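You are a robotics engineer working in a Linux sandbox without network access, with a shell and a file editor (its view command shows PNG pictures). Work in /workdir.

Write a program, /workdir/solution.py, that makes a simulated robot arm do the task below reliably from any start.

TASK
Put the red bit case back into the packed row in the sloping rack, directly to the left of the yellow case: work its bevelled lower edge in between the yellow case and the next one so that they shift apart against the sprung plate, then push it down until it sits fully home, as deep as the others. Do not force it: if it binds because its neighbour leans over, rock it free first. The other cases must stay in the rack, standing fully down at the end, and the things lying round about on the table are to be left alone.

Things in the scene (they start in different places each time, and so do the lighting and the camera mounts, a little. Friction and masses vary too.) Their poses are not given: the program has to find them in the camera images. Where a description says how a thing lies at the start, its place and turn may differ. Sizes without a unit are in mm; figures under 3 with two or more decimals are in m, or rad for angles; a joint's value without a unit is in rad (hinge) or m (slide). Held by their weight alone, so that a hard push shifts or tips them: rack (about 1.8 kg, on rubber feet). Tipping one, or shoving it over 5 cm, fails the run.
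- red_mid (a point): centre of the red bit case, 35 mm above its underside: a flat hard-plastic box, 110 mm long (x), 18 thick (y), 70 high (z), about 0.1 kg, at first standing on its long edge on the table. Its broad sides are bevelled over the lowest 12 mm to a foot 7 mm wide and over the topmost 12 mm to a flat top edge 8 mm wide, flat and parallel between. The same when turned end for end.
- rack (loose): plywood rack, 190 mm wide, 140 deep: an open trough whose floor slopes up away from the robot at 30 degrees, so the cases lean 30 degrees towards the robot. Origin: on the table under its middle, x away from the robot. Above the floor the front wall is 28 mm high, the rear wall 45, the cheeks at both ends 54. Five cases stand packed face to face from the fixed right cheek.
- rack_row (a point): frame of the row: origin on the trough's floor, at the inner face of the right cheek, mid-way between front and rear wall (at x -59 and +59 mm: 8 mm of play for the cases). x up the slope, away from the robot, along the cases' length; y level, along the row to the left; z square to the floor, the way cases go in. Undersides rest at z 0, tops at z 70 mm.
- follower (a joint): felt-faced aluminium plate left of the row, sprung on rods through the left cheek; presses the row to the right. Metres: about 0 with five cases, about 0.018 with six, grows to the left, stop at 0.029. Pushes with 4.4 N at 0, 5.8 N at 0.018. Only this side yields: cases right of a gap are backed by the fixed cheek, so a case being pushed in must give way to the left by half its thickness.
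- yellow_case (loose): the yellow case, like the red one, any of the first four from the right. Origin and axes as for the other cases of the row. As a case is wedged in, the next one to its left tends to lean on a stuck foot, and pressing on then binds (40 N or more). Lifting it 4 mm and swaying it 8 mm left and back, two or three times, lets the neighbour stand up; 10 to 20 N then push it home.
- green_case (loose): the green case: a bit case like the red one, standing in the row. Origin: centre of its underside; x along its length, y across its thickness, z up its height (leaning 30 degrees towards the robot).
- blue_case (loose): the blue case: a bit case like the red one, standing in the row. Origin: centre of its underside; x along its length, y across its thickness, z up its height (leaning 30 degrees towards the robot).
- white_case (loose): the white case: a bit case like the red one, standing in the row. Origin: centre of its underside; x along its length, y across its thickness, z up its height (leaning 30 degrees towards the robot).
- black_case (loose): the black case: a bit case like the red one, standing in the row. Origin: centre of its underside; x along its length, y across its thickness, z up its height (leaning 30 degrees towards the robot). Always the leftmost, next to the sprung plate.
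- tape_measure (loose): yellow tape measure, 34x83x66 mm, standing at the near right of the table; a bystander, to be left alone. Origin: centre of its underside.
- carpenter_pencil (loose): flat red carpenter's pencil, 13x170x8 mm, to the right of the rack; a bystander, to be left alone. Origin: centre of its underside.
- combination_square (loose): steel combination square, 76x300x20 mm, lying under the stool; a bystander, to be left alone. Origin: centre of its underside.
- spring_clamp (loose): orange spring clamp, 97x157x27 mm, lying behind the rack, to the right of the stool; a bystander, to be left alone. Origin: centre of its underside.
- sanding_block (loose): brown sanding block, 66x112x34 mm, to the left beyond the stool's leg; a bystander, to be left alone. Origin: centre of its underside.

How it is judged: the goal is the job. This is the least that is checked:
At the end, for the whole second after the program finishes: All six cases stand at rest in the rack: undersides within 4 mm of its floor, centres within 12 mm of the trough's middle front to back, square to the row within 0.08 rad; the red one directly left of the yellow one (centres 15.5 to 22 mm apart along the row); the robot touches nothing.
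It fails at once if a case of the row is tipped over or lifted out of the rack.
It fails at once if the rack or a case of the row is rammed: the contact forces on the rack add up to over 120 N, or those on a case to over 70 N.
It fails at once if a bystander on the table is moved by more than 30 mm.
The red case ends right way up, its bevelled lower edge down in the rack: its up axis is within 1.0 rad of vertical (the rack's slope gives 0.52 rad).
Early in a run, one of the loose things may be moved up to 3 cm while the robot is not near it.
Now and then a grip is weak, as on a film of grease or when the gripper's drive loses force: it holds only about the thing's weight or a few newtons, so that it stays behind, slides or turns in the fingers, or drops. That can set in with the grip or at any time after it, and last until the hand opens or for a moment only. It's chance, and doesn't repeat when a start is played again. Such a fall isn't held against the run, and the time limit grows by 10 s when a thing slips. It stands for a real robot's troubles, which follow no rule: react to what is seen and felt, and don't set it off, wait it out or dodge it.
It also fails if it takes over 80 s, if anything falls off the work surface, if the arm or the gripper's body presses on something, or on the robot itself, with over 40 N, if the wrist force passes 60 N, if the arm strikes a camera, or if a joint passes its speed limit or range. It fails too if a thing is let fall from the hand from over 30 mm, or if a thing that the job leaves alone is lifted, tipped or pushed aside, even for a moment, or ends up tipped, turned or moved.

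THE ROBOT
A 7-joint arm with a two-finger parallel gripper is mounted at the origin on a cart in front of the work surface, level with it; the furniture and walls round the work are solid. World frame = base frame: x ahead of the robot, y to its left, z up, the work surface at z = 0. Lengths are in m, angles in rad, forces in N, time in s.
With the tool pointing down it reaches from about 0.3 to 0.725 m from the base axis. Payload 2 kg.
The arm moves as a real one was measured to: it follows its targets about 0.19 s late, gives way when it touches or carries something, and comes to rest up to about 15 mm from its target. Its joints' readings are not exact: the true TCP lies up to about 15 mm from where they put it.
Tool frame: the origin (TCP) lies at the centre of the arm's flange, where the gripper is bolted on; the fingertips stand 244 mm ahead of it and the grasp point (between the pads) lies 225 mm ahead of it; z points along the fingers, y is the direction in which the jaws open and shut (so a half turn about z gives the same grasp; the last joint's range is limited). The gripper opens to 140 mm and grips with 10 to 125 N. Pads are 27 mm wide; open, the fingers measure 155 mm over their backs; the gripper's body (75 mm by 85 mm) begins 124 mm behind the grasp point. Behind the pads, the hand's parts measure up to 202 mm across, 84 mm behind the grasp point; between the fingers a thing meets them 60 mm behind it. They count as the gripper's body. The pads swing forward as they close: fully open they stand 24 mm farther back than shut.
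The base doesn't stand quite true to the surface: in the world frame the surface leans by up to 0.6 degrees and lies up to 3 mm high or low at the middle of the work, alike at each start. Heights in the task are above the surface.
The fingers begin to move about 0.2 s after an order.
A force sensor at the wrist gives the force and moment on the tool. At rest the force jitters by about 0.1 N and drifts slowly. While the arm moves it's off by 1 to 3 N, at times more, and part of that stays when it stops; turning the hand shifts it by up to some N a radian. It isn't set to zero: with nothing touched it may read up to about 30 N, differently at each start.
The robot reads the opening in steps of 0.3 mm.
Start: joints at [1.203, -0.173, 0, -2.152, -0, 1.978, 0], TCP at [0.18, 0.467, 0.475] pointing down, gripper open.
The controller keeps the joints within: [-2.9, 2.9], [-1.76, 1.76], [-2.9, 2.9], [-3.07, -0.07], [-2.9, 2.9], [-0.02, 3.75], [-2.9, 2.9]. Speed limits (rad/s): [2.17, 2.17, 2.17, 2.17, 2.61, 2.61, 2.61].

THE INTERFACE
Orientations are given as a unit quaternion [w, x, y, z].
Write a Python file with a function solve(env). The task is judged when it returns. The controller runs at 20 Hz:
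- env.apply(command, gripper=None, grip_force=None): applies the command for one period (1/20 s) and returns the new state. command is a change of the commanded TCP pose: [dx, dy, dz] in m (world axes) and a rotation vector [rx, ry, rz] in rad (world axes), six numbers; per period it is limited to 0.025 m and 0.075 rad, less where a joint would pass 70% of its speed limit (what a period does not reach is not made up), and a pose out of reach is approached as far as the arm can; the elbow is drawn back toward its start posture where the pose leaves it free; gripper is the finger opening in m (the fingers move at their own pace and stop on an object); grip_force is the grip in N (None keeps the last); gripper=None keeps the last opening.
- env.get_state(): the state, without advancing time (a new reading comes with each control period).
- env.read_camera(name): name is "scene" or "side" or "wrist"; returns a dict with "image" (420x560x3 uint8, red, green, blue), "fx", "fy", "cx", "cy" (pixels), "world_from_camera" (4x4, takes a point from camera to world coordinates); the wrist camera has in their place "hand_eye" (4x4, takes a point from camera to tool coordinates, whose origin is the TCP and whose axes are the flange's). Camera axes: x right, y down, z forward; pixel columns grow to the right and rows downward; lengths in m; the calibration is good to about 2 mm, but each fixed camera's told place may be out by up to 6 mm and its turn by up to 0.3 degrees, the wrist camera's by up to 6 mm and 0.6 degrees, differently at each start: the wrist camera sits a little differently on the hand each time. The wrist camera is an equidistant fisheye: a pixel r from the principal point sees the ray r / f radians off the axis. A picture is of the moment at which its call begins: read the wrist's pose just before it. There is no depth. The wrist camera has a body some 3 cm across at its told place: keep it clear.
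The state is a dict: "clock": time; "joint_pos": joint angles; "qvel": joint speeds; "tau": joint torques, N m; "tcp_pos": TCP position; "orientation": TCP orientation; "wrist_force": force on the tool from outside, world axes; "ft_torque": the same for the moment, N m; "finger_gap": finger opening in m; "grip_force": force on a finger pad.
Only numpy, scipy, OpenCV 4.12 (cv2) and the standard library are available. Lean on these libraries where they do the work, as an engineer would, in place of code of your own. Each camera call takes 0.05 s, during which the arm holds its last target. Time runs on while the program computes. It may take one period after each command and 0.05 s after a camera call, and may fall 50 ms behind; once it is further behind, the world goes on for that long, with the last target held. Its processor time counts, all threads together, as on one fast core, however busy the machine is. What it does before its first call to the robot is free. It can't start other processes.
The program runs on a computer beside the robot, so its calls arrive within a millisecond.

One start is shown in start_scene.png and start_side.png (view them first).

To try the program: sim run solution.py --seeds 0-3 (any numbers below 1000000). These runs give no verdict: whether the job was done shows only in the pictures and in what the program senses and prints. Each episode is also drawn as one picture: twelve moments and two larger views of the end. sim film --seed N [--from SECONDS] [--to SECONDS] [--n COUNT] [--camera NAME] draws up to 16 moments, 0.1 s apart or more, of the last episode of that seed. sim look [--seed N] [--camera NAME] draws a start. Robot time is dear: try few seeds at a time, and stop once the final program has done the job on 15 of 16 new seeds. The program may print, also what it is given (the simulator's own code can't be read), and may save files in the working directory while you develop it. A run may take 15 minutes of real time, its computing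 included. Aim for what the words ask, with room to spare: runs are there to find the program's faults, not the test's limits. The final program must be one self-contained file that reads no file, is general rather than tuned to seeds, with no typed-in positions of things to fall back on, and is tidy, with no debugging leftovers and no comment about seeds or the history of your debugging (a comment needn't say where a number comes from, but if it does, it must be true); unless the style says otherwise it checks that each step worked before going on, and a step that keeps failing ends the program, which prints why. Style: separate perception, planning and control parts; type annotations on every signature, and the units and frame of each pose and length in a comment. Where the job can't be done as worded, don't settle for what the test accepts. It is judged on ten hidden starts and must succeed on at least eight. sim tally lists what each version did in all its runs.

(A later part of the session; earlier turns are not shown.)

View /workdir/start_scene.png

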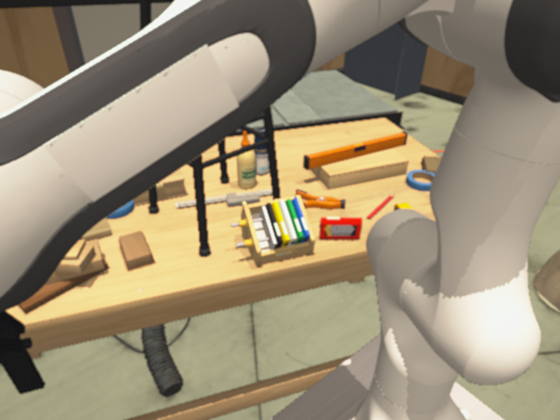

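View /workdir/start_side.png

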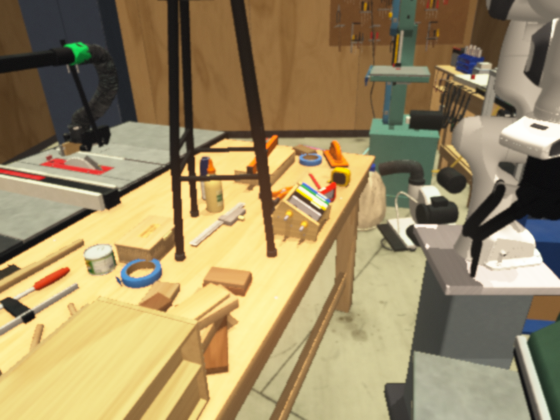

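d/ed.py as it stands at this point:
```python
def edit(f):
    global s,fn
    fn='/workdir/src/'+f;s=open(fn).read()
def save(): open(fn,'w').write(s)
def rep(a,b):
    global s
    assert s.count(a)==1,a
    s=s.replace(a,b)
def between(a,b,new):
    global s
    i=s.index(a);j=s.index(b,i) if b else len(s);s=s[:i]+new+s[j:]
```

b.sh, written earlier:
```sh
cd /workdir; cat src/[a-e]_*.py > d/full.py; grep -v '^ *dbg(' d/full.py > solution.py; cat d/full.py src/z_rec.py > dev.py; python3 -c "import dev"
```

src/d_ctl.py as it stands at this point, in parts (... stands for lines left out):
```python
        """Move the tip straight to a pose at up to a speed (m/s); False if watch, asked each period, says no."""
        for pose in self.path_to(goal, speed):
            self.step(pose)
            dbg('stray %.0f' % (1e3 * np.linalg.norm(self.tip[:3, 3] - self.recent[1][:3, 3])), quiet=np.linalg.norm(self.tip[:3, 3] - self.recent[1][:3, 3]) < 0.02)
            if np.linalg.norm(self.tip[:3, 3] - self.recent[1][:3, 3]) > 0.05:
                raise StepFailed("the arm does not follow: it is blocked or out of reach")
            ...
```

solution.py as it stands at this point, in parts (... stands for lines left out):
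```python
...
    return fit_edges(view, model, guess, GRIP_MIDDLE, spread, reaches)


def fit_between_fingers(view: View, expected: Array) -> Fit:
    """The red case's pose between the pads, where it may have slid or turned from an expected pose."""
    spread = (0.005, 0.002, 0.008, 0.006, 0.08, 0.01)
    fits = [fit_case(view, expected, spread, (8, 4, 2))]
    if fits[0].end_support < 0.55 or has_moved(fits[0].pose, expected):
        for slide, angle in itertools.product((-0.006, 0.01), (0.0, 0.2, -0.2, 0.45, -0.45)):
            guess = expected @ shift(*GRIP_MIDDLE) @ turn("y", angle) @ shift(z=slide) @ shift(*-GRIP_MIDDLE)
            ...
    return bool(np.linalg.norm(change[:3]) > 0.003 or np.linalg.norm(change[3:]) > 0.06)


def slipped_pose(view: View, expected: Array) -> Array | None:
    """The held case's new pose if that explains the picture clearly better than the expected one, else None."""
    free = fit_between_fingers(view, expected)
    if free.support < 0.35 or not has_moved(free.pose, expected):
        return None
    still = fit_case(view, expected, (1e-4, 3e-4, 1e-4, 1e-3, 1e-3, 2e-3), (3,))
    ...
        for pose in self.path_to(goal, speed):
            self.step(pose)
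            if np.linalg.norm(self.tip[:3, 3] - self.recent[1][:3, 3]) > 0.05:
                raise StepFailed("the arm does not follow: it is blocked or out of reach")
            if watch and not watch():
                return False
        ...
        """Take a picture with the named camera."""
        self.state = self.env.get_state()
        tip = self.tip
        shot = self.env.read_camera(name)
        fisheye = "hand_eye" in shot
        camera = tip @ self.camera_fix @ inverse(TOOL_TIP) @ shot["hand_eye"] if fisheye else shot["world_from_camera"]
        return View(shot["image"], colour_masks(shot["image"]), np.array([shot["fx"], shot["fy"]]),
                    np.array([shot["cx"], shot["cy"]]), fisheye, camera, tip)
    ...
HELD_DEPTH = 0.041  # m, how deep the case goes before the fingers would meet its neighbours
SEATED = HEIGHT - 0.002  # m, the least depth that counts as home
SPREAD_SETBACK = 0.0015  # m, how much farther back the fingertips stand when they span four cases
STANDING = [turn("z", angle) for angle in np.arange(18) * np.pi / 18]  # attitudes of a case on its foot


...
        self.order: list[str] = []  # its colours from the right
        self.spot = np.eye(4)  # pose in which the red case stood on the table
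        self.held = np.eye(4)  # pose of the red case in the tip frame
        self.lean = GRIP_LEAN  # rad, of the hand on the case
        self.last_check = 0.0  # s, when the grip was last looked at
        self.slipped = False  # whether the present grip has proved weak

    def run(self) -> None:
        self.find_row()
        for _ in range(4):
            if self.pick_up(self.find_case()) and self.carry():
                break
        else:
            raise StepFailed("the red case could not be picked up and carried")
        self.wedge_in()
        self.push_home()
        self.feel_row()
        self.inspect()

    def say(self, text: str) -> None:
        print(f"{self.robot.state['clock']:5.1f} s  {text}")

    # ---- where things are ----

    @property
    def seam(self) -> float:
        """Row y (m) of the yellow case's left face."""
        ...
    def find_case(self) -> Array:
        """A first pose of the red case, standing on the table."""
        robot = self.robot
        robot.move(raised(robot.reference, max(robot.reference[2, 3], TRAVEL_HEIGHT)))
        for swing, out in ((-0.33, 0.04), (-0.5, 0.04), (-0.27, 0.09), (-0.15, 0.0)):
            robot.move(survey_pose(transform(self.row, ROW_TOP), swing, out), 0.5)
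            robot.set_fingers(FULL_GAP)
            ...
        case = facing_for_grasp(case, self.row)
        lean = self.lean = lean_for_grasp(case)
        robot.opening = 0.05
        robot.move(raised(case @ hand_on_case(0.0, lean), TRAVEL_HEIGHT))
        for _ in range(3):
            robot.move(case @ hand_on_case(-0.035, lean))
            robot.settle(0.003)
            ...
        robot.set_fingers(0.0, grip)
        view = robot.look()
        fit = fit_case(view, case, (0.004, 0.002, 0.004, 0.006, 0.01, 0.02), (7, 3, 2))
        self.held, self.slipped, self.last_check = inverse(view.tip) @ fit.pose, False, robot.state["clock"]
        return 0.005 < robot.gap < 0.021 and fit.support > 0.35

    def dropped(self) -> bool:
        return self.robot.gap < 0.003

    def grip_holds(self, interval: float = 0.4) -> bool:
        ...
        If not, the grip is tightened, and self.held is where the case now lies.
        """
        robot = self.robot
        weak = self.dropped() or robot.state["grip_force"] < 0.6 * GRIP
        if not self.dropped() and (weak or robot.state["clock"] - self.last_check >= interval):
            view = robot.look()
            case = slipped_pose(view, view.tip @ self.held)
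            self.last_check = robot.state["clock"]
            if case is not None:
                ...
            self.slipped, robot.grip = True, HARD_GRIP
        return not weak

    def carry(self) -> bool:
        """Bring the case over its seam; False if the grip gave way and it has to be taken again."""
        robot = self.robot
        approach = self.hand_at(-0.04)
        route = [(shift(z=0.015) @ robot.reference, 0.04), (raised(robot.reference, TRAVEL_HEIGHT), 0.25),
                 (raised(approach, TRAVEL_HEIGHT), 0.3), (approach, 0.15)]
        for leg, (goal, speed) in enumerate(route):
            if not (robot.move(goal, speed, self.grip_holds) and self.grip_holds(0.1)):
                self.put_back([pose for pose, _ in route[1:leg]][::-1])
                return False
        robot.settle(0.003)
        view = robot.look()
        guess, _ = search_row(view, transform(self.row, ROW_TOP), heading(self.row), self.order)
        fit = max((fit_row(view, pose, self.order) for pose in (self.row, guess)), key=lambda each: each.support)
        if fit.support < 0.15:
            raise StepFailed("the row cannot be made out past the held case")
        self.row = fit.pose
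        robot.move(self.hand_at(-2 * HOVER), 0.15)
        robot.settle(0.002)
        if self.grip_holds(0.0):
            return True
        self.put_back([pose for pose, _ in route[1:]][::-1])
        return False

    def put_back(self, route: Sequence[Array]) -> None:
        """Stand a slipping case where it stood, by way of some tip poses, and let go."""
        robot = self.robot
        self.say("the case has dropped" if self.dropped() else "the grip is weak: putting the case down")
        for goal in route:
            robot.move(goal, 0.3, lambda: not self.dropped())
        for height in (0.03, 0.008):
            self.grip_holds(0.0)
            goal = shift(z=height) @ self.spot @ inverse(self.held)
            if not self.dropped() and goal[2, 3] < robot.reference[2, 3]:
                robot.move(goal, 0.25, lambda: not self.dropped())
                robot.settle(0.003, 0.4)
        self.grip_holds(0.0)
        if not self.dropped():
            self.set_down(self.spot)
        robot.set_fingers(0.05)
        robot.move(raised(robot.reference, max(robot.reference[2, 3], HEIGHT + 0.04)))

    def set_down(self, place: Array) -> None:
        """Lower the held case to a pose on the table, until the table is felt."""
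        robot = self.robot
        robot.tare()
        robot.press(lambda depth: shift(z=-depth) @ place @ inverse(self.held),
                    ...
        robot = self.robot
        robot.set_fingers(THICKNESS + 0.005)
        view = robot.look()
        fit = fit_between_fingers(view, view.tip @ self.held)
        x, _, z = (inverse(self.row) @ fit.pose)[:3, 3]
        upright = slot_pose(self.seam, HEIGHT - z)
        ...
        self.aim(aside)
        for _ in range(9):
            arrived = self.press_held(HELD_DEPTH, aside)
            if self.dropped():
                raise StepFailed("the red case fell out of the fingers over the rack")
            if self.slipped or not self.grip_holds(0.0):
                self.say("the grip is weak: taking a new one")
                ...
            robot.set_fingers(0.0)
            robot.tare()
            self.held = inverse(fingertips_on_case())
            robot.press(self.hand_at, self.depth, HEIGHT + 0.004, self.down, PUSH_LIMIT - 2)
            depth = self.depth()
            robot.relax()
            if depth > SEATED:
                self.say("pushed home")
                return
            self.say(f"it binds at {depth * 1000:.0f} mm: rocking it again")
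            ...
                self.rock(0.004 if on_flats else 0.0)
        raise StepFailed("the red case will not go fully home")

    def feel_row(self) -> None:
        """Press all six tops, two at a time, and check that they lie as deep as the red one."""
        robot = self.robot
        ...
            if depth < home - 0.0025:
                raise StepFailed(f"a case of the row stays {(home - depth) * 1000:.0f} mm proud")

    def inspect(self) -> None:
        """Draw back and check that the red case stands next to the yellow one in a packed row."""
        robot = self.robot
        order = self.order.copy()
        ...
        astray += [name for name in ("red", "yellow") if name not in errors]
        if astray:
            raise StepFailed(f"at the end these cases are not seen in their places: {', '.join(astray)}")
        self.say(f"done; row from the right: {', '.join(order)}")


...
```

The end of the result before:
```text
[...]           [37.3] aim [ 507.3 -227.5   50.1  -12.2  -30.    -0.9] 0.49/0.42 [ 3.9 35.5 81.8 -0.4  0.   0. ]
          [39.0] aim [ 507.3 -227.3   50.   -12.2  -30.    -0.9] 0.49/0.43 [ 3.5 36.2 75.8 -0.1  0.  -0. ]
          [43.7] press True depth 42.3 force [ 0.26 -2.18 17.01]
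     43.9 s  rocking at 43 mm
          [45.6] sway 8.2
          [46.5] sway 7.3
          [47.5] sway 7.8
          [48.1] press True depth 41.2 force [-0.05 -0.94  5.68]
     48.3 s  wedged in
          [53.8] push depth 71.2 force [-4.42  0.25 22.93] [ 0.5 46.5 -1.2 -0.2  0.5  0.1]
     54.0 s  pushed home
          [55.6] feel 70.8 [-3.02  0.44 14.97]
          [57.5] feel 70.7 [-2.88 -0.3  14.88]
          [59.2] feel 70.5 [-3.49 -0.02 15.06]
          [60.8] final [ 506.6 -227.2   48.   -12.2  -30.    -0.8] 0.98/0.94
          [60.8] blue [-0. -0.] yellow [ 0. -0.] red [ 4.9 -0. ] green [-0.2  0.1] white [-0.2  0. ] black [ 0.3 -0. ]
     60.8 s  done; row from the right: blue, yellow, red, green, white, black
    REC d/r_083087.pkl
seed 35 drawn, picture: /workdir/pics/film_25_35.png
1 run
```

```bash
cd /workdir/d; python3 - <<'E'
from ed import *
edit('b_per.py')
rep('''def fit_between_fingers(view: View, expected: Array) -> Fit:
    """The red case's pose between the pads, where it may have slid or turned from an expected pose."""''','''def fit_between_fingers(view: View, expected: Array, usual_support: float) -> Fit:
    """The red case's pose between the pads, where it may have slid or turned from an expected pose.

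    usual_support is the end_support that the case gave when it was gripped.
    """''')
rep("fits[0].end_support < 0.55 or","fits[0].end_support < 0.7 * usual_support or")
rep("def slipped_pose(view: View, expected: Array) ->","def slipped_pose(view: View, expected: Array, usual_support: float) ->")
rep("fit_between_fingers(view, expected)\n","fit_between_fingers(view, expected, usual_support)\n")
save()
edit('d_ctl.py')
between("            dbg('stray","                raise StepFailed(\"the arm does not",'''            if min(np.linalg.norm(self.tip[:3, 3] - past[:3, 3]) for past in self.recent) > 0.04:
''')
rep('''        shot = self.env.read_camera(name)
''','''        shot = self.env.read_camera(name)
        self.recent.append(self.reference)  # the arm holds its target meanwhile
''')
save()
edit('e_task.py')
rep("slipped_pose(view, view.tip @ self.held)","slipped_pose(view, view.tip @ self.held, self.held_support)")
rep("fit_between_fingers(view, view.tip @ self.held)","fit_between_fingers(view, view.tip @ self.held, self.held_support)")
rep('''        self.held, self.slipped, self.last_check = inverse(view.tip) @ fit.pose, False, robot.state["clock"]
''','''        self.held, self.held_support = inverse(view.tip) @ fit.pose, fit.end_support
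        self.slipped, self.last_check = False, robot.state["clock"]
''')
rep("        self.lean = GRIP_LEAN  #","        self.held_support = 0.0  # how well its ends showed when it was gripped\n        self.lean = GRIP_LEAN  #")
between("    def run(self)","    def say",'''    def run(self) -> None:
        self.find_row()
        case = None
        for _ in range(4):
            if not self.pick_up(self.find_case() if case is None else case):
                case = None
            elif self.carry():
                break
            else:
                case = self.put_back()
        else:
            raise StepFailed("the red case could not be picked up and carried")
        self.wedge_in()
        self.push_home()
        proud = self.feel_row() if self.robot.state["clock"] < LATEST_FEEL else 0.0
        self.inspect(proud)

''')
rep('''        robot.move(raised(case @ hand_on_case(0.0, lean), TRAVEL_HEIGHT))
''','''        if np.linalg.norm(difference(case @ hand_on_case(-0.035, lean), robot.reference)) > 0.15:
            robot.move(raised(case @ hand_on_case(0.0, lean), TRAVEL_HEIGHT))
''') if False else None
rep('''        robot.move(raised(case @ hand_on_case(0.0, lean), TRAVEL_HEIGHT))
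''','''        over = raised(case @ hand_on_case(0.0, lean), TRAVEL_HEIGHT)
        change = difference(over, robot.reference)
        if np.linalg.norm(change[:2]) > 0.03 or np.linalg.norm(change[3:]) > 0.6:
            robot.move(raised(robot.reference, max(robot.reference[2, 3], TRAVEL_HEIGHT)))
            robot.move(over)
''')
rep("        robot.move(raised(robot.reference, max(robot.reference[2, 3], TRAVEL_HEIGHT)))\n        for swing","        self.rise_to(TRAVEL_HEIGHT)\n        for swing")
rep("            robot.move(raised(robot.reference, max(robot.reference[2, 3], TRAVEL_HEIGHT)))\n","            self.rise_to(TRAVEL_HEIGHT)\n")
rep("    # ---- where things are ----",'''    def rise_to(self, height: float) -> None:
        """Lift the fingertips straight up to a height (m, world z), unless they are above it."""
        if self.robot.reference[2, 3] < height:
            self.robot.move(raised(self.robot.reference, height))

    # ---- where things are ----''')
between("    def carry(self)","    def set_down",'''    def carry(self) -> bool:
        """Bring the case over its seam; False if the grip gave way."""
        robot = self.robot
        approach = self.hand_at(-0.04)
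        legs = ((shift(z=0.015) @ robot.reference, 0.04), (raised(robot.reference, TRAVEL_HEIGHT), 0.25),
                (raised(approach, TRAVEL_HEIGHT), 0.3), (approach, 0.15))  # tip poses and speeds (m/s)
        self.way_back = []
        for goal, speed in legs:
            if not (robot.move(goal, speed, self.grip_holds) and self.grip_holds(0.1)):
                return False
            self.way_back.insert(0, goal)
        robot.settle(0.003)
        view = robot.look()
        guess, _ = search_row(view, transform(self.row, ROW_TOP), heading(self.row), self.order)
        fit = max((fit_row(view, pose, self.order) for pose in (self.row, guess)), key=lambda each: each.support)
        dbg('row', fit, guess)
        if fit.support < 0.15:
            raise StepFailed("the row cannot be made out past the held case")
        self.row = fit.pose
        robot.move(self.hand_at(-2 * HOVER), 0.15)
        robot.settle(0.002)
        return self.grip_holds(0.0)

    def put_back(self) -> Array | None:
        """Stand a slipping case where it stood and let go; returns its pose, or None if it has dropped."""
        robot = self.robot
        self.say("the grip gave way")
        for goal in self.way_back[:-1]:
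            robot.move(goal, 0.3, self.has_case)
        for height in (0.03, 0.008):
            self.grip_holds(0.0)
            goal = shift(z=height) @ self.spot @ inverse(self.held)
            if self.has_case() and goal[2, 3] < robot.reference[2, 3]:
                robot.move(goal, 0.25, self.has_case)
                robot.settle(0.003, 0.4)
        self.grip_holds(0.0)
        if self.has_case():
            self.set_down(self.spot)
        placed = self.has_case()
        self.say("case put down" if placed else "the case has left the fingers")
        robot.set_fingers(0.05)
        self.rise_to(HEIGHT + 0.035)
        return self.spot if placed else None

''')
rep('''    def dropped(self) -> bool:
        return self.robot.gap < 0.003''','''    def has_case(self) -> bool:
        """Whether there is still something between the closing fingers."""
        return self.robot.gap > 0.003''')
rep("weak = self.dropped() or","weak = not self.has_case() or")
rep("if not self.dropped() and (weak","if self.has_case() and (weak")
rep("            if self.dropped():\n","            if not self.has_case():\n")
rep("        self.last_check = 0.0","        self.way_back: list[Array] = []  # tip poses passed while carrying it, the latest first\n        self.last_check = 0.0")
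between("    def feel_row","    def inspect",'''    def feel_row(self) -> float:
        """Press all six tops down, two at a time; returns how much (m) they and the red one differ in depth."""
        robot = self.robot
        depths = [self.depth()]
        self.held = inverse(shift(z=-SPREAD_SETBACK) @ fingertips_on_case())
        robot.move(shift(*-0.008 * self.down) @ robot.reference, 0.1)
        robot.opening = 3 * THICKNESS - FINGER_THICKNESS
        for first in range(3):
            def pose_at(depth: float, y: float = (first + 2) * THICKNESS) -> Array:
                """Tip pose with the fingers on two cases, either side of row y (m), at a depth (m)."""
                return self.row @ shift(0.0, y, HEIGHT - depth) @ inverse(self.held)

            robot.move(pose_at(HEIGHT - 0.007), 0.15)
            robot.settle(0.0015, 0.8)
            robot.tare()
            robot.press(pose_at, self.depth, HEIGHT + 0.005, self.down, 14.0)
            depths.append(self.depth())
            dbg('feel %.1f %s' % (depths[-1] * 1e3, robot.force @ self.row[:3, :3]))
            robot.move(pose_at(min(depths[-1], HEIGHT) - 0.007), 0.1)
        self.say(f"the tops feel level within {np.ptp(depths) * 1000:.1f} mm")
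        return float(np.ptp(depths))

''')
rep('''    def inspect(self) -> None:
        """Draw back and check that the red case stands next to the yellow one in a packed row."""''','''    def inspect(self, unevenness: float) -> None:
        """Draw back and check that the six cases stand packed in order, given their tops' unevenness (m)."""''')
rep('''        self.say(f"done;''','''        if unevenness > 0.003:
            raise StepFailed(f"the cases' tops differ in height by {unevenness * 1000:.1f} mm")
        self.say(f"done;''')
rep('''        proud = self.feel_row() if self.robot.state["clock"] < LATEST_FEEL else 0.0
        self.inspect(proud)
''','''        if self.robot.state["clock"] < LATEST_FEEL:
            self.inspect(self.feel_row())
        else:
            self.say("no time is left to feel the other cases")
            self.inspect(0.0)
''')
rep("STANDING = ","LATEST_FEEL = 68.0  # s, after which feeling the row would overrun the time limit\nSTANDING = ")
rep('self.say("pushed home")','self.say(f"pushed home, {depth * 1000:.1f} mm deep")')
rep("HEIGHT + 0.004, self.down, PUSH_LIMIT - 2","HEIGHT + 0.006, self.down, PUSH_LIMIT - 2")
save()
E
cd ..; sh b.sh; cat solution.py; awk 'length>120' solution.py | wc -l
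```

```text
"""Put the red bit case back into the sloping rack, directly left of the yellow one.

Units are m, rad, N and s. A pose is a 4x4 matrix; unless a comment says otherwise it
takes a point from the thing's own frame to the world (robot base) frame. Frames:
  tool  origin at the flange, z along the fingers, y the way the jaws move
  tip   the tool frame moved forward to the tips of the shut fingers
  case  origin mid-underside, x along its length, y across it, z up its height
  row   axes as the cases in the rack; origin on the floor at the right cheek, in line
        with the middles of the cases
"""
from __future__ import annotations

import itertools
from collections import deque
from dataclasses import dataclass
from typing import Any, Callable, Sequence

import cv2
import numpy as np
from scipy.ndimage import map_coordinates
from scipy.optimize import least_squares
from scipy.spatial.transform import Rotation

Array = np.ndarray
cv2.setNumThreads(1)


class StepFailed(Exception):
    """A step did not work; the message says why."""


# ======================================================================================
# Geometry
# ======================================================================================

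# A case, in m in its own frame.
LENGTH, THICKNESS, HEIGHT, BEVEL = 0.110, 0.018, 0.070, 0.012
FOOT_WIDTH, TOP_WIDTH = 0.007, 0.008
SEEN_END = LENGTH / 2 - 0.0004  # where its rounded ends appear
LABEL_X, LABEL_WIDTH = (-0.0392, -0.005), 0.007  # white label on the top edge
# The rack.
SLOPE = np.radians(30)  # of the floor
ROW_TOP_HEIGHT = 0.108  # m, middle of the cases' tops above the table
PLAY = 0.008  # m along row x, between the cases and the rear wall
# The hand, in m in the tool frame.
FINGER_REACH, PAD_WIDTH, FINGER_THICKNESS, FULL_GAP = 0.244, 0.027, 0.0075, 0.140
OPEN_SETBACK = 0.024  # m, how much farther back the pads stand when fully open


def shift(x: float = 0.0, y: float = 0.0, z: float = 0.0) -> Array:
    """A pure translation (m)."""
    pose = np.eye(4)
    pose[:3, 3] = x, y, z
    return pose


def turn(axes: str, *angles: float) -> Array:
    """A pure rotation (rad) about the named moving axes, in order."""
    pose = np.eye(4)
    pose[:3, :3] = Rotation.from_euler(axes.upper(), angles).as_matrix()
    return pose


def inverse(pose: Array) -> Array:
    return np.linalg.inv(pose)


def transform(pose: Array, points: Array) -> Array:
    """Take points (..., 3), m, through a pose."""
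    return points @ pose[:3, :3].T + pose[:3, 3]


def difference(to: Array, start: Array) -> Array:
    """Translation (m) and rotation vector (rad) from one pose to another, parent axes."""
    spin = Rotation.from_matrix(to[:3, :3] @ start[:3, :3].T).as_rotvec()
    return np.r_[to[:3, 3] - start[:3, 3], spin]


def displaced(pose: Array, change: Array) -> Array:
    """The pose after a change of the kind that difference() returns."""
    out = pose.copy()
    out[:3, 3] += change[:3]
    out[:3, :3] = cv2.Rodrigues(np.asarray(change[3:], float))[0] @ pose[:3, :3]
    return out


def heading(pose: Array) -> float:
    """Direction (rad about world z) of a pose's x axis."""
    return float(np.arctan2(pose[1, 0], pose[0, 0]))


def wrapped(angle: float) -> float:
    return (angle + np.pi) % (2 * np.pi) - np.pi


TOOL_TIP = shift(z=FINGER_REACH)  # the tip frame in the tool frame
CASE_CORNERS = np.array([  # m, case frame; the ends are rounded off
    (sx * x, sy * y, z)
    for z, width in ((0, FOOT_WIDTH), (BEVEL, THICKNESS), (HEIGHT - BEVEL, THICKNESS), (HEIGHT, TOP_WIDTH))
    for x, y in ((SEEN_END, 0.36 * width), (SEEN_END - 0.1 * width, width / 2))
    for sx in (-1, 1) for sy in (-1, 1)])
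CASE_MIDDLE = np.array([0.0, 0.0, HEIGHT / 2])  # m, case frame
GRIP_MIDDLE = np.array([0.0, 0.0, HEIGHT - 0.018])  # m, case frame: where the pads bear
ROW_TOP = np.array([0.0, 2.5 * THICKNESS, HEIGHT])  # m, row frame: middle of the five tops


# ======================================================================================
# Perception
# ======================================================================================

def colour_masks(image: Array) -> dict[str, Array]:
    """Which pixels have each case's colour, in light or in shadow."""
    r, g, b = cv2.split(image.astype(np.float32) + 1)
    high, low = np.maximum(np.maximum(r, g), b), np.minimum(np.minimum(r, g), b)
    smooth, patch = cv2.blur(high, (3, 3)), np.ones((15, 15), np.uint8)
    darkest, brightest = cv2.erode(smooth, patch), cv2.dilate(smooth, patch)
    masks = {
        "red": (r - g > 24) & (r > 1.4 * g) & (abs(g - b) < np.minimum(0.45 * (r - g), 0.2 * r)),
        "yellow": (g > 1.85 * b) & (g > 0.72 * r) & (g < 1.1 * r) & (g > 60),
        "green": (g > 1.15 * r) & (g > 1.2 * b) & (g - r > 12) & (g > 40),
        "blue": (b > 1.3 * r) & (b > 1.15 * g) & (b > 50),
        "white": (low > 0.62 * high) & (high > 80),
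        "black": (high < 100) & (high - low < 0.15 * high + 18),
        "finger": (high < 90) & (high < 0.6 * darkest + 0.4 * brightest) & (darkest < 0.6 * brightest),
    }
    masks["backdrop"] = ~((high < 60) & (high - low < 16)) & ~masks["red"]  # neither the hand nor what it holds
    return masks


@dataclass
class View:
    """One picture and the camera that took it."""
    image: Array
    masks: dict[str, Array]
    focal: Array  # px
    centre: Array  # px
    fisheye: bool
    camera: Array  # pose of the camera
    tip: Array  # pose of the hand's tip frame when the picture was taken

    def project(self, points: Array) -> Array:
        """World points (..., 3), m, to pixels (..., 2)."""
        local = (points - self.camera[:3, 3]) @ self.camera[:3, :3]
        if self.fisheye:
            radius = np.hypot(local[..., 0], local[..., 1]) + 1e-12
            scale = np.arctan2(radius, local[..., 2]) / radius
        else:
            scale = 1 / np.maximum(local[..., 2], 1e-6)
        return local[..., :2] * scale[..., None] * self.focal + self.centre

    def on_level(self, pixel: Array, height: float) -> Array:
        """The world point (m) at a height (m, world z) that a pixel sees."""
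        ray = np.r_[(pixel - self.centre) / self.focal, 1.0]
        if self.fisheye:
            angle = np.hypot(ray[0], ray[1])
            ray = np.r_[ray[:2] * np.sinc(angle / np.pi), np.cos(angle)]
        ray = self.camera[:3, :3] @ ray
        return self.camera[:3, 3] + ray * (height - self.camera[2, 3]) / ray[2]

    def has(self, colour: str, pixels: Array) -> Array:
        """Whether each pixel (..., 2) has a colour; off the picture it has none."""
        u, v = np.moveaxis(np.rint(pixels).astype(int), -1, 0)
        rows, columns = self.image.shape[:2]
        inside = (u >= 0) & (u < columns) & (v >= 0) & (v < rows)
        return inside & self.masks[colour][v.clip(0, rows - 1), u.clip(0, columns - 1)]


@dataclass
class Edge:
    """A straight border of a coloured patch on a thing; m, in the thing's frame."""
    colour: str
    start: Sequence[float]
    end: Sequence[float]
    inside: Sequence[float]  # any point on the coloured side
    beyond: str = "backdrop"  # the colour on the other side


@dataclass
class Fit:
    pose: Array
    support: float  # share of the model's edge points that lie on an edge in the picture
    end_support: float  # the same for the edges that do not run along the thing's x axis


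def label_edges(colour: str, y: float = 0.0, end: int = 1) -> list[Edge]:
    """Border of the label on a case whose middle is at y (m); end -1 turns the case round."""
    middle = np.array([end * np.mean(LABEL_X), y, HEIGHT])
    corners = [np.array([end * x, y + side * LABEL_WIDTH / 2, HEIGHT])
               for x, side in ((LABEL_X[0], -1), (LABEL_X[0], 1), (LABEL_X[1], 1), (LABEL_X[1], -1))]
    return [Edge(colour, a, b, a + b - middle, "white") for a, b in zip(corners, corners[1:] + corners[:1])]


def outline_edges(eye: Array) -> list[Edge]:
    """Outline of the red case as seen from a point (m, case frame)."""
    sight = CASE_MIDDLE - eye
    across = np.linalg.svd(sight[None])[2][1:]
    rays = CASE_CORNERS - eye
    flat = rays @ across.T / (rays @ sight)[:, None]
    hull = CASE_CORNERS[cv2.convexHull(flat.astype(np.float32), returnPoints=False).ravel()]
    return [Edge("red", a, b, CASE_MIDDLE) for a, b in zip(hull, np.roll(hull, -1, axis=0))]


def top_edges(order: Sequence[str], slot: int, eye: Array, label_end: int = 1) -> list[Edge]:
    """Label, seams and ends of one case of the row as seen from a point (m, row frame)."""
    colour, y, z = order[slot], (slot + 0.5) * THICKNESS, HEIGHT - BEVEL
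    edges = [] if colour == "white" else label_edges(colour, y, label_end)
    for side in (-1, 1):
        seam, x = y + side * THICKNESS / 2, side * SEEN_END
        if 0 <= slot + side < len(order) and abs(eye[1] - seam) < 0.35 * (eye[2] - HEIGHT):
            edges.append(Edge(colour, (-0.048, seam, z), (0.048, seam, z), (0, y, z), order[slot + side]))
        if eye[0] / x < 1:
            edges.append(Edge(colour, (x, y - 0.002, HEIGHT), (x, y + 0.002, HEIGHT), (0, y, HEIGHT)))
    return edges


def row_edges(order: Sequence[str], eye: Array) -> list[Edge]:
    """The edges of the cases first in the row as seen from a point (m, row frame)."""
    return [edge for slot, colour in enumerate(order) if colour not in ("white", "red")
            for edge in top_edges(order, slot, eye)]


def finger_edges() -> list[Edge]:
    """Borders of the two fully open fingertips (m, tip frame)."""
    z, x = -OPEN_SETBACK, PAD_WIDTH / 2
    edges = []
    for side in (-1, 1):
        inner, outer = side * FULL_GAP / 2, side * (FULL_GAP / 2 + FINGER_THICKNESS)
        edges += [Edge("finger", (-x, inner, z), (x, inner, z), (0, outer, z)),
                  Edge("finger", (-x, inner, z), (-x, outer, z), (0, outer, z))]
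    return edges


def sample_edges(edges: Sequence[Edge]) -> tuple[Array, Array, Array, Array]:
    """Points along edges (m), their directions, a point inside for each, and their two colours."""
    points, directions, insides, colours = [], [], [], []
    for edge in edges:
        start, span = np.asarray(edge.start), np.subtract(edge.end, edge.start)
        length = np.linalg.norm(span)
        if length > 0.003:
            count = int(np.clip(length / 0.004, 5, 16))
            margin = 0.0012 / length
            points.append(start + np.outer(np.linspace(margin, 1 - margin, count), span))
            directions += [span / length] * count
            insides += [edge.inside] * count
            colours += [(edge.colour, edge.beyond)] * count
    return np.vstack(points), np.array(directions), np.array(insides), np.array(colours)


def find_borders(view: View, pixels: Array, normals: Array, colours: Array, reach: int) -> tuple[Array, Array]:
    """How far (px) along its outward normal each point's colour ends, and whether it does."""
    steps = np.arange(-reach - 3, reach + 4)
    lines = pixels[:, None] + steps[:, None] * normals[:, None]
    sides = np.zeros((2, *lines.shape[:2]))
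    for side, names in zip(sides, colours.T):
        for name in np.unique(names):
            side[names == name] = view.has(name, lines[names == name])
    inner, outer = np.lib.stride_tricks.sliding_window_view(sides, 6, axis=2)
    contrast = (inner @ np.array([1, 1, 1, -1, -1, -1])) * outer[..., 4:].min(axis=2)
    places = steps[2:-3] + 0.5
    best = np.argmax(contrast - 0.05 * abs(places), axis=1)
    found = contrast[np.arange(len(best)), best] >= 2
    # To a fraction of a pixel: how much of a short line across the border has the inner colour.
    across = places[best][:, None] + np.linspace(-2, 2, 9)
    lines = pixels[:, None] + across[..., None] * normals[:, None]
    rgb = np.stack([map_coordinates(view.image[..., k], (lines[..., 1], lines[..., 0]), np.float32, order=1)
                    for k in range(3)], axis=-1)
    step = rgb[:, 0] - rgb[:, -1]
    share = np.einsum("nsk,nk->ns", rgb - rgb[:, -1:], step) / ((step ** 2).sum(axis=1, keepdims=True) + 1e-6)
    found &= np.linalg.norm(step, axis=1) > 18
    return across[:, 0] + np.trapezoid(share.clip(0, 1), dx=0.5, axis=1), found


def fit_edges(view: View, model: Callable[[Array], list[Edge]], guess: Array, pivot: Array,
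              spread: Sequence[float], reaches: Sequence[int] = (6, 3, 2)) -> Fit:
    """Refine a thing's pose until its edges lie on the picture's.

    model gives the edges seen from a point in the thing's frame. spread says how far the
    guess may be out: m along, then rad about, the thing's axes at pivot (m, its frame).
    """
    anchor, spread = guess @ shift(*pivot), np.asarray(spread)

    def pose_of(change: Array) -> Array:
        return anchor @ displaced(np.eye(4), change * spread) @ shift(*-pivot)

    change, fit = np.zeros(6), Fit(guess, 0.0, 0.0)
    for reach in reaches:
        pose = pose_of(change)
        points, directions, insides, colours = sample_edges(model(transform(inverse(pose), view.camera[:3, 3])))
        pixels, ahead, inner = (view.project(transform(pose, p)) for p in (points, points + 1e-4 * directions, insides))
        normals = (ahead - pixels)[:, ::-1] * (1, -1)
        normals *= (np.sign(((pixels - inner) * normals).sum(axis=1)) / np.linalg.norm(normals, axis=1))[:, None]
        offsets, found = find_borders(view, pixels, normals, colours, reach)
        if found.sum() < 8:
            return Fit(pose, 0.0, 0.0)
        borders = pixels + offsets[:, None] * normals

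        def misfit(trial: Array) -> Array:
            """Distances (px) from the borders, with outliers flattened, then the pull of the guess."""
            moved = view.project(transform(pose_of(trial), points[found]))
            distances = ((moved - borders[found]) * normals[found]).sum(axis=1)
            return np.r_[tolerance * np.arctan(distances / tolerance), trial]

        tolerance = reach / 2
        solution = least_squares(misfit, change, max_nfev=12, xtol=1e-3, ftol=1e-3)
        change = solution.x
        found[found] = abs(solution.fun[:-6]) < tolerance * np.arctan(1 / tolerance)
        ends = abs(directions[:, 0]) < 0.9
        fit = Fit(pose_of(change), float(found.mean()), float(found[ends].sum() / max(ends.sum(), 1)))
    return fit


def spot_row(view: View) -> Array:
    """Roughly where the row's top is (m, world): where blue, green and yellow meet."""
    near = [cv2.GaussianBlur(view.masks[c].astype(np.float32), (0, 0), 12) for c in ("blue", "green", "yellow")]
    _, together, _, pixel = cv2.minMaxLoc(near[0] * near[1] * near[2])
    if together < 1e-5:
        raise StepFailed("the row of cases is not in sight")
    return view.on_level(np.array(pixel, float), ROW_TOP_HEIGHT)


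def search_row(view: View, near: Array, yaw: float, order: Sequence[str] | None = None) -> tuple[Array, list[str]]:
    """A first pose of the row with its top near a point (m, world) and a heading (rad).

    Also returns the cases' colours from the right, which are found if no order is given.
< truncated lines 325-809 >
...look("scene"))
        robot.move(via_pose(robot.tip, survey_pose(near)), 0.5)
        for swing in (0.0, -0.1, 0.1):
            robot.move(survey_pose(near, swing), 0.5)
            robot.settle(0.004)
            fix = camera_correction(robot.look()) if fix is None else fix
            if fix is None:
                continue
            robot.camera_fix = fix
            view = robot.look()
            near = spot_row(view)
            guess, self.order = search_row(view, near, float(np.arctan2(near[1], near[0])))
            fit = fit_row(view, guess, self.order)
            if fit.support > 0.5:
                self.row = fit.pose
                self.say(f"row from the right: {', '.join(self.order)}")
                return
        raise StepFailed("the fingertips cannot be made out" if fix is None else "the row cannot be made out")

    def find_case(self) -> Array:
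        """A first pose of the red case, standing on the table."""
        robot = self.robot
        self.rise_to(TRAVEL_HEIGHT)
        for swing, out in ((-0.33, 0.04), (-0.5, 0.04), (-0.27, 0.09), (-0.15, 0.0)):
            robot.move(survey_pose(transform(self.row, ROW_TOP), swing, out), 0.5)
            robot.set_fingers(FULL_GAP)
            robot.settle(0.004)
            view = robot.look()
            score, guess = search_case(view, STANDING)
            fit = fit_case(view, guess, (0.01, 0.01, 0.008, 0.006, 0.006, 0.1), (8, 5, 3, 2))
            if score > 0.45 and fit.support > 0.42:
                return fit.pose
        raise StepFailed("the red case is not to be seen standing on the table")

    # ---- taking and carrying the case ----

    def pick_up(self, case: Array) -> bool:
        """Grip the standing case, given a first pose of it; False if that missed."""
        robot = self.robot
        case = facing_for_grasp(case, self.row)
        lean = self.lean = lean_for_grasp(case)
        robot.opening = 0.05
        over = raised(case @ hand_on_case(0.0, lean), TRAVEL_HEIGHT)
        change = difference(over, robot.reference)
        if np.linalg.norm(change[:2]) > 0.03 or np.linalg.norm(change[3:]) > 0.6:
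            self.rise_to(TRAVEL_HEIGHT)
            robot.move(over)
        for _ in range(3):
            robot.move(case @ hand_on_case(-0.035, lean))
            robot.settle(0.003)
            view = robot.look()
            score, guess = search_case(view, [turn("z", heading(case) + 0.08 * k) for k in range(-5, 6)])
            fit = fit_case(view, guess, (0.01, 0.01, 0.015, 0.006, 0.006, 0.1), (10, 7, 4, 2, 2))
            if score < 0.3:
                return False
            moved, case = np.linalg.norm(fit.pose[:2, 3] - case[:2, 3]), fit.pose
            if fit.support > 0.5 and fit.end_support > 0.45 and moved < 0.015:
                break
            case = shift(*case[:2, 3]) @ turn("z", heading(case))
        else:
            return False
        robot.move(case @ hand_on_case(-0.008, lean))
        robot.settle(0.0015)
        fit = fit_case(robot.look(), case, (0.004, 0.004, 0.004, 0.004, 0.004, 0.03), (6, 3, 2))
        if fit.support < 0.5:
            return False
        self.spot = fit.pose
        robot.tare()
        if robot.move(self.spot @ hand_on_case(GRIP_DEPTH, lean), 0.07, lambda: np.linalg.norm(robot.force) < 8):
            robot.settle()
            if self.close_on(self.spot):
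                return True
        robot.set_fingers(0.05)
        return False

    def close_on(self, case: Array, grip: float = GRIP) -> bool:
        """Close the fingers (N) on the case at a pose and measure how it lies in them; False if it does not."""
        robot = self.robot
        robot.set_fingers(0.0, grip)
        view = robot.look()
        fit = fit_case(view, case, (0.004, 0.002, 0.004, 0.006, 0.01, 0.02), (7, 3, 2))
        self.held, self.held_support = inverse(view.tip) @ fit.pose, fit.end_support
        self.slipped, self.last_check = False, robot.state["clock"]
        return 0.005 < robot.gap < 0.021 and fit.support > 0.35

    def has_case(self) -> bool:
        """Whether there is still something between the closing fingers."""
        return self.robot.gap > 0.003

    def grip_holds(self, interval: float = 0.4) -> bool:
        """Whether the case is held as firmly as ordered and, by a look every interval (s), where it was.

        If not, the grip is tightened, and self.held is where the case now lies.
        """
        robot = self.robot
        weak = not self.has_case() or robot.state["grip_force"] < 0.6 * GRIP
        if self.has_case() and (weak or robot.state["clock"] - self.last_check >= interval):
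            view = robot.look()
            case = slipped_pose(view, view.tip @ self.held, self.held_support)
            self.last_check = robot.state["clock"]
            if case is not None:
                self.held, weak = inverse(view.tip) @ case, True
        if weak:
            self.slipped, robot.grip = True, HARD_GRIP
        return not weak

    def carry(self) -> bool:
        """Bring the case over its seam; False if the grip gave way."""
        robot = self.robot
        approach = self.hand_at(-0.04)
        legs = ((shift(z=0.015) @ robot.reference, 0.04), (raised(robot.reference, TRAVEL_HEIGHT), 0.25),
                (raised(approach, TRAVEL_HEIGHT), 0.3), (approach, 0.15))  # tip poses and speeds (m/s)
        self.way_back = []
        for goal, speed in legs:
            if not (robot.move(goal, speed, self.grip_holds) and self.grip_holds(0.1)):
                return False
            self.way_back.insert(0, goal)
        robot.settle(0.003)
        view = robot.look()
        guess, _ = search_row(view, transform(self.row, ROW_TOP), heading(self.row), self.order)
        fit = max((fit_row(view, pose, self.order) for pose in (self.row, guess)), key=lambda each: each.support)
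        if fit.support < 0.15:
            raise StepFailed("the row cannot be made out past the held case")
        self.row = fit.pose
        robot.move(self.hand_at(-2 * HOVER), 0.15)
        robot.settle(0.002)
        return self.grip_holds(0.0)

    def put_back(self) -> Array | None:
        """Stand a slipping case where it stood and let go; returns its pose, or None if it has dropped."""
        robot = self.robot
        self.say("the grip gave way")
        for goal in self.way_back[:-1]:
            robot.move(goal, 0.3, self.has_case)
        for height in (0.03, 0.008):
            self.grip_holds(0.0)
            goal = shift(z=height) @ self.spot @ inverse(self.held)
            if self.has_case() and goal[2, 3] < robot.reference[2, 3]:
                robot.move(goal, 0.25, self.has_case)
                robot.settle(0.003, 0.4)
        self.grip_holds(0.0)
        if self.has_case():
            self.set_down(self.spot)
        placed = self.has_case()
        self.say("case put down" if placed else "the case has left the fingers")
        robot.set_fingers(0.05)
        self.rise_to(HEIGHT + 0.035)
        return self.spot if placed else None

    def set_down(self, place: Array) -> None:
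        """Lower the held case to a pose on the table, until the table is felt."""
        robot = self.robot
        robot.tare()
        robot.press(lambda depth: shift(z=-depth) @ place @ inverse(self.held),
                    lambda: float(place[2, 3] - (robot.tip @ self.held)[2, 3]), 0.004, np.array([0.0, 0.0, -1.0]), 4.0)
        robot.relax()

    # ---- getting it into the row ----

    def aim(self, aside: float) -> None:
        """Hover with the foot over the seam, or aside (m) to the left of it, as the camera sees both."""
        robot = self.robot
        for _ in range(3):
            fit = fit_row(robot.look(), self.row, self.order, rough=False)
            if fit.support < 0.15:
                raise StepFailed("the row cannot be made out past the held case")
            self.row = fit.pose
            goal = self.hand_at(-HOVER, aside)
            change = np.linalg.norm(goal[:3, 3] - robot.reference[:3, 3])
            robot.move(goal, 0.1)
            robot.settle(0.0006)
            if change < 0.0015:
                break
        robot.tare()

    def press_held(self, goal: float, aside: float = 0.0) -> bool:
        """Press the gripped case to a depth (m), entering aside (m) to the left of the seam; False if stopped."""
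        arrived = self.robot.press(
            lambda depth: self.hand_at(depth, aside * (depth < 0.003)), self.depth, goal, self.down, PUSH_LIMIT,
            lambda depth: self.row[:3, 1] * np.interp(depth, (0.003, 0.006, 0.024, 0.030), (0, WEDGE_AID, WEDGE_AID, 2.0)),
            self.grip_holds)
        self.robot.relax()
        return arrived

    def rock(self, lift: float = 0.004) -> None:
        """Lift the case (m) and sway it to the left and back, so that a leaning neighbour stands up."""
        self.robot.pull(self.hand_at(self.depth() - lift), -self.down)
        for _ in range(3):
            far = self.robot.sway(self.row[:3, 1], 0.008, 16.0)

    def regrip(self, grip_depth: float = GRIP_DEPTH, grip: float = GRIP) -> None:
        """Take a new grip (m below its top, N) on the case in its slot, the fingers still guiding it."""
        robot = self.robot
        robot.set_fingers(THICKNESS + 0.005)
        view = robot.look()
        fit = fit_between_fingers(view, view.tip @ self.held, self.held_support)
        x, _, z = (inverse(self.row) @ fit.pose)[:3, 3]
        upright = slot_pose(self.seam, HEIGHT - z)
        upright[0, 3] = x
        robot.move(self.row @ upright @ hand_on_case(grip_depth, self.lean), 0.05)
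        robot.settle()
        robot.tare()
        if fit.support < 0.35 or not self.close_on(fit.pose, grip):
            raise StepFailed("the red case could not be gripped again in the rack")

    def wedge_in(self) -> None:
        """Work the case into the row as deep as it goes while gripped."""
        robot = self.robot
        offsets, aside, rocked = iter((0.0018, -0.0018, 0.0035, -0.0035)), 0.0, False
        self.aim(aside)
        for _ in range(9):
            arrived = self.press_held(HELD_DEPTH, aside)
            if not self.has_case():
                raise StepFailed("the red case fell out of the fingers over the rack")
            if self.slipped or not self.grip_holds(0.0):
                self.say("the grip is weak: taking a new one")
                if self.depth() < 0.002:
                    robot.press(self.hand_at, self.depth, 0.005, self.down, 3.0)
                    robot.relax()
                self.regrip()
            elif arrived and rocked:
                self.say("wedged in")
                return
            elif self.depth() < 0.0045:
                self.say("the foot missed the seam")
                aside = next(offsets, 0.0)
                robot.move(self.hand_at(-HOVER, aside), 0.05)
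                robot.settle()
                self.aim(aside)
            else:
                self.say(f"rocking at {self.depth() * 1000:.0f} mm" + ("" if arrived else ", where it binds"))
                rocked = self.depth() > HELD_DEPTH - 0.005
                self.rock()
        raise StepFailed("the red case will not go into the row")

    def push_home(self) -> None:
        """Let go of the case and push it down with the shut fingertips."""
        robot = self.robot
        for _ in range(4):
            case = robot.tip @ self.held
            robot.set_fingers(0.028)
            robot.move(case @ hand_on_case(-0.012, self.lean), 0.1)
            robot.settle(0.003, 0.4)
            robot.opening, self.lean = 0.0, GRIP_LEAN
            robot.move(case @ shift(z=0.007) @ fingertips_on_case(), 0.1)
            robot.set_fingers(0.0)
            robot.tare()
            self.held = inverse(fingertips_on_case())
            robot.press(self.hand_at, self.depth, HEIGHT + 0.006, self.down, PUSH_LIMIT - 2)
            depth = self.depth()
            robot.relax()
            if depth > SEATED:
                self.say(f"pushed home, {depth * 1000:.1f} mm deep")
                return
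            self.say(f"it binds at {depth * 1000:.0f} mm: rocking it again")
            case = robot.tip @ self.held
            robot.move(case @ hand_on_case(-0.012), 0.1)
            self.held = inverse(hand_on_case(-0.012))
            if HEIGHT - depth > 0.009:
                grip_depth = min(GRIP_DEPTH, HEIGHT - depth - 0.005)
                on_flats = grip_depth > BEVEL + 0.003
                self.regrip(grip_depth, GRIP if on_flats else 15.0)
                self.rock(0.004 if on_flats else 0.0)
        raise StepFailed("the red case will not go fully home")

    def feel_row(self) -> float:
        """Press all six tops down, two at a time; returns how much (m) they and the red one differ in depth."""
        robot = self.robot
        depths = [self.depth()]
        self.held = inverse(shift(z=-SPREAD_SETBACK) @ fingertips_on_case())
        robot.move(shift(*-0.008 * self.down) @ robot.reference, 0.1)
        robot.opening = 3 * THICKNESS - FINGER_THICKNESS
        for first in range(3):
            def pose_at(depth: float, y: float = (first + 2) * THICKNESS) -> Array:
                """Tip pose with the fingers on two cases, either side of row y (m), at a depth (m)."""
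                return self.row @ shift(0.0, y, HEIGHT - depth) @ inverse(self.held)

            robot.move(pose_at(HEIGHT - 0.007), 0.15)
            robot.settle(0.0015, 0.8)
            robot.tare()
            robot.press(pose_at, self.depth, HEIGHT + 0.005, self.down, 14.0)
            depths.append(self.depth())
            robot.move(pose_at(min(depths[-1], HEIGHT) - 0.007), 0.1)
        self.say(f"the tops feel level within {np.ptp(depths) * 1000:.1f} mm")
        return float(np.ptp(depths))

    def inspect(self, unevenness: float) -> None:
        """Draw back and check that the six cases stand packed in order, given their tops' unevenness (m)."""
        robot = self.robot
        order = self.order.copy()
        order.insert(order.index("yellow") + 1, "red")
        robot.move(self.row @ shift(0.0, 3 * THICKNESS) @ hand_on_case(-0.035), 0.15)
        robot.set_fingers(FULL_GAP)
        robot.settle(0.003)
        view = robot.look()
        fit = fit_row(view, self.row, order)
        errors = standing_errors(view, fit.pose, order)
        astray = [name for name in order if name in errors and (abs(errors[name]) > (0.010, 0.0025)).any()]
        astray += [name for name in ("red", "yellow") if name not in errors]
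        if astray:
            raise StepFailed(f"at the end these cases are not seen in their places: {', '.join(astray)}")
        if unevenness > 0.003:
            raise StepFailed(f"the cases' tops differ in height by {unevenness * 1000:.1f} mm")
        self.say(f"done; row from the right: {', '.join(order)}")


def solve(env: Any) -> None:
    try:
        Job(env).run()
    except StepFailed as failure:
        print(f"Stopped: {failure}.")
8
```

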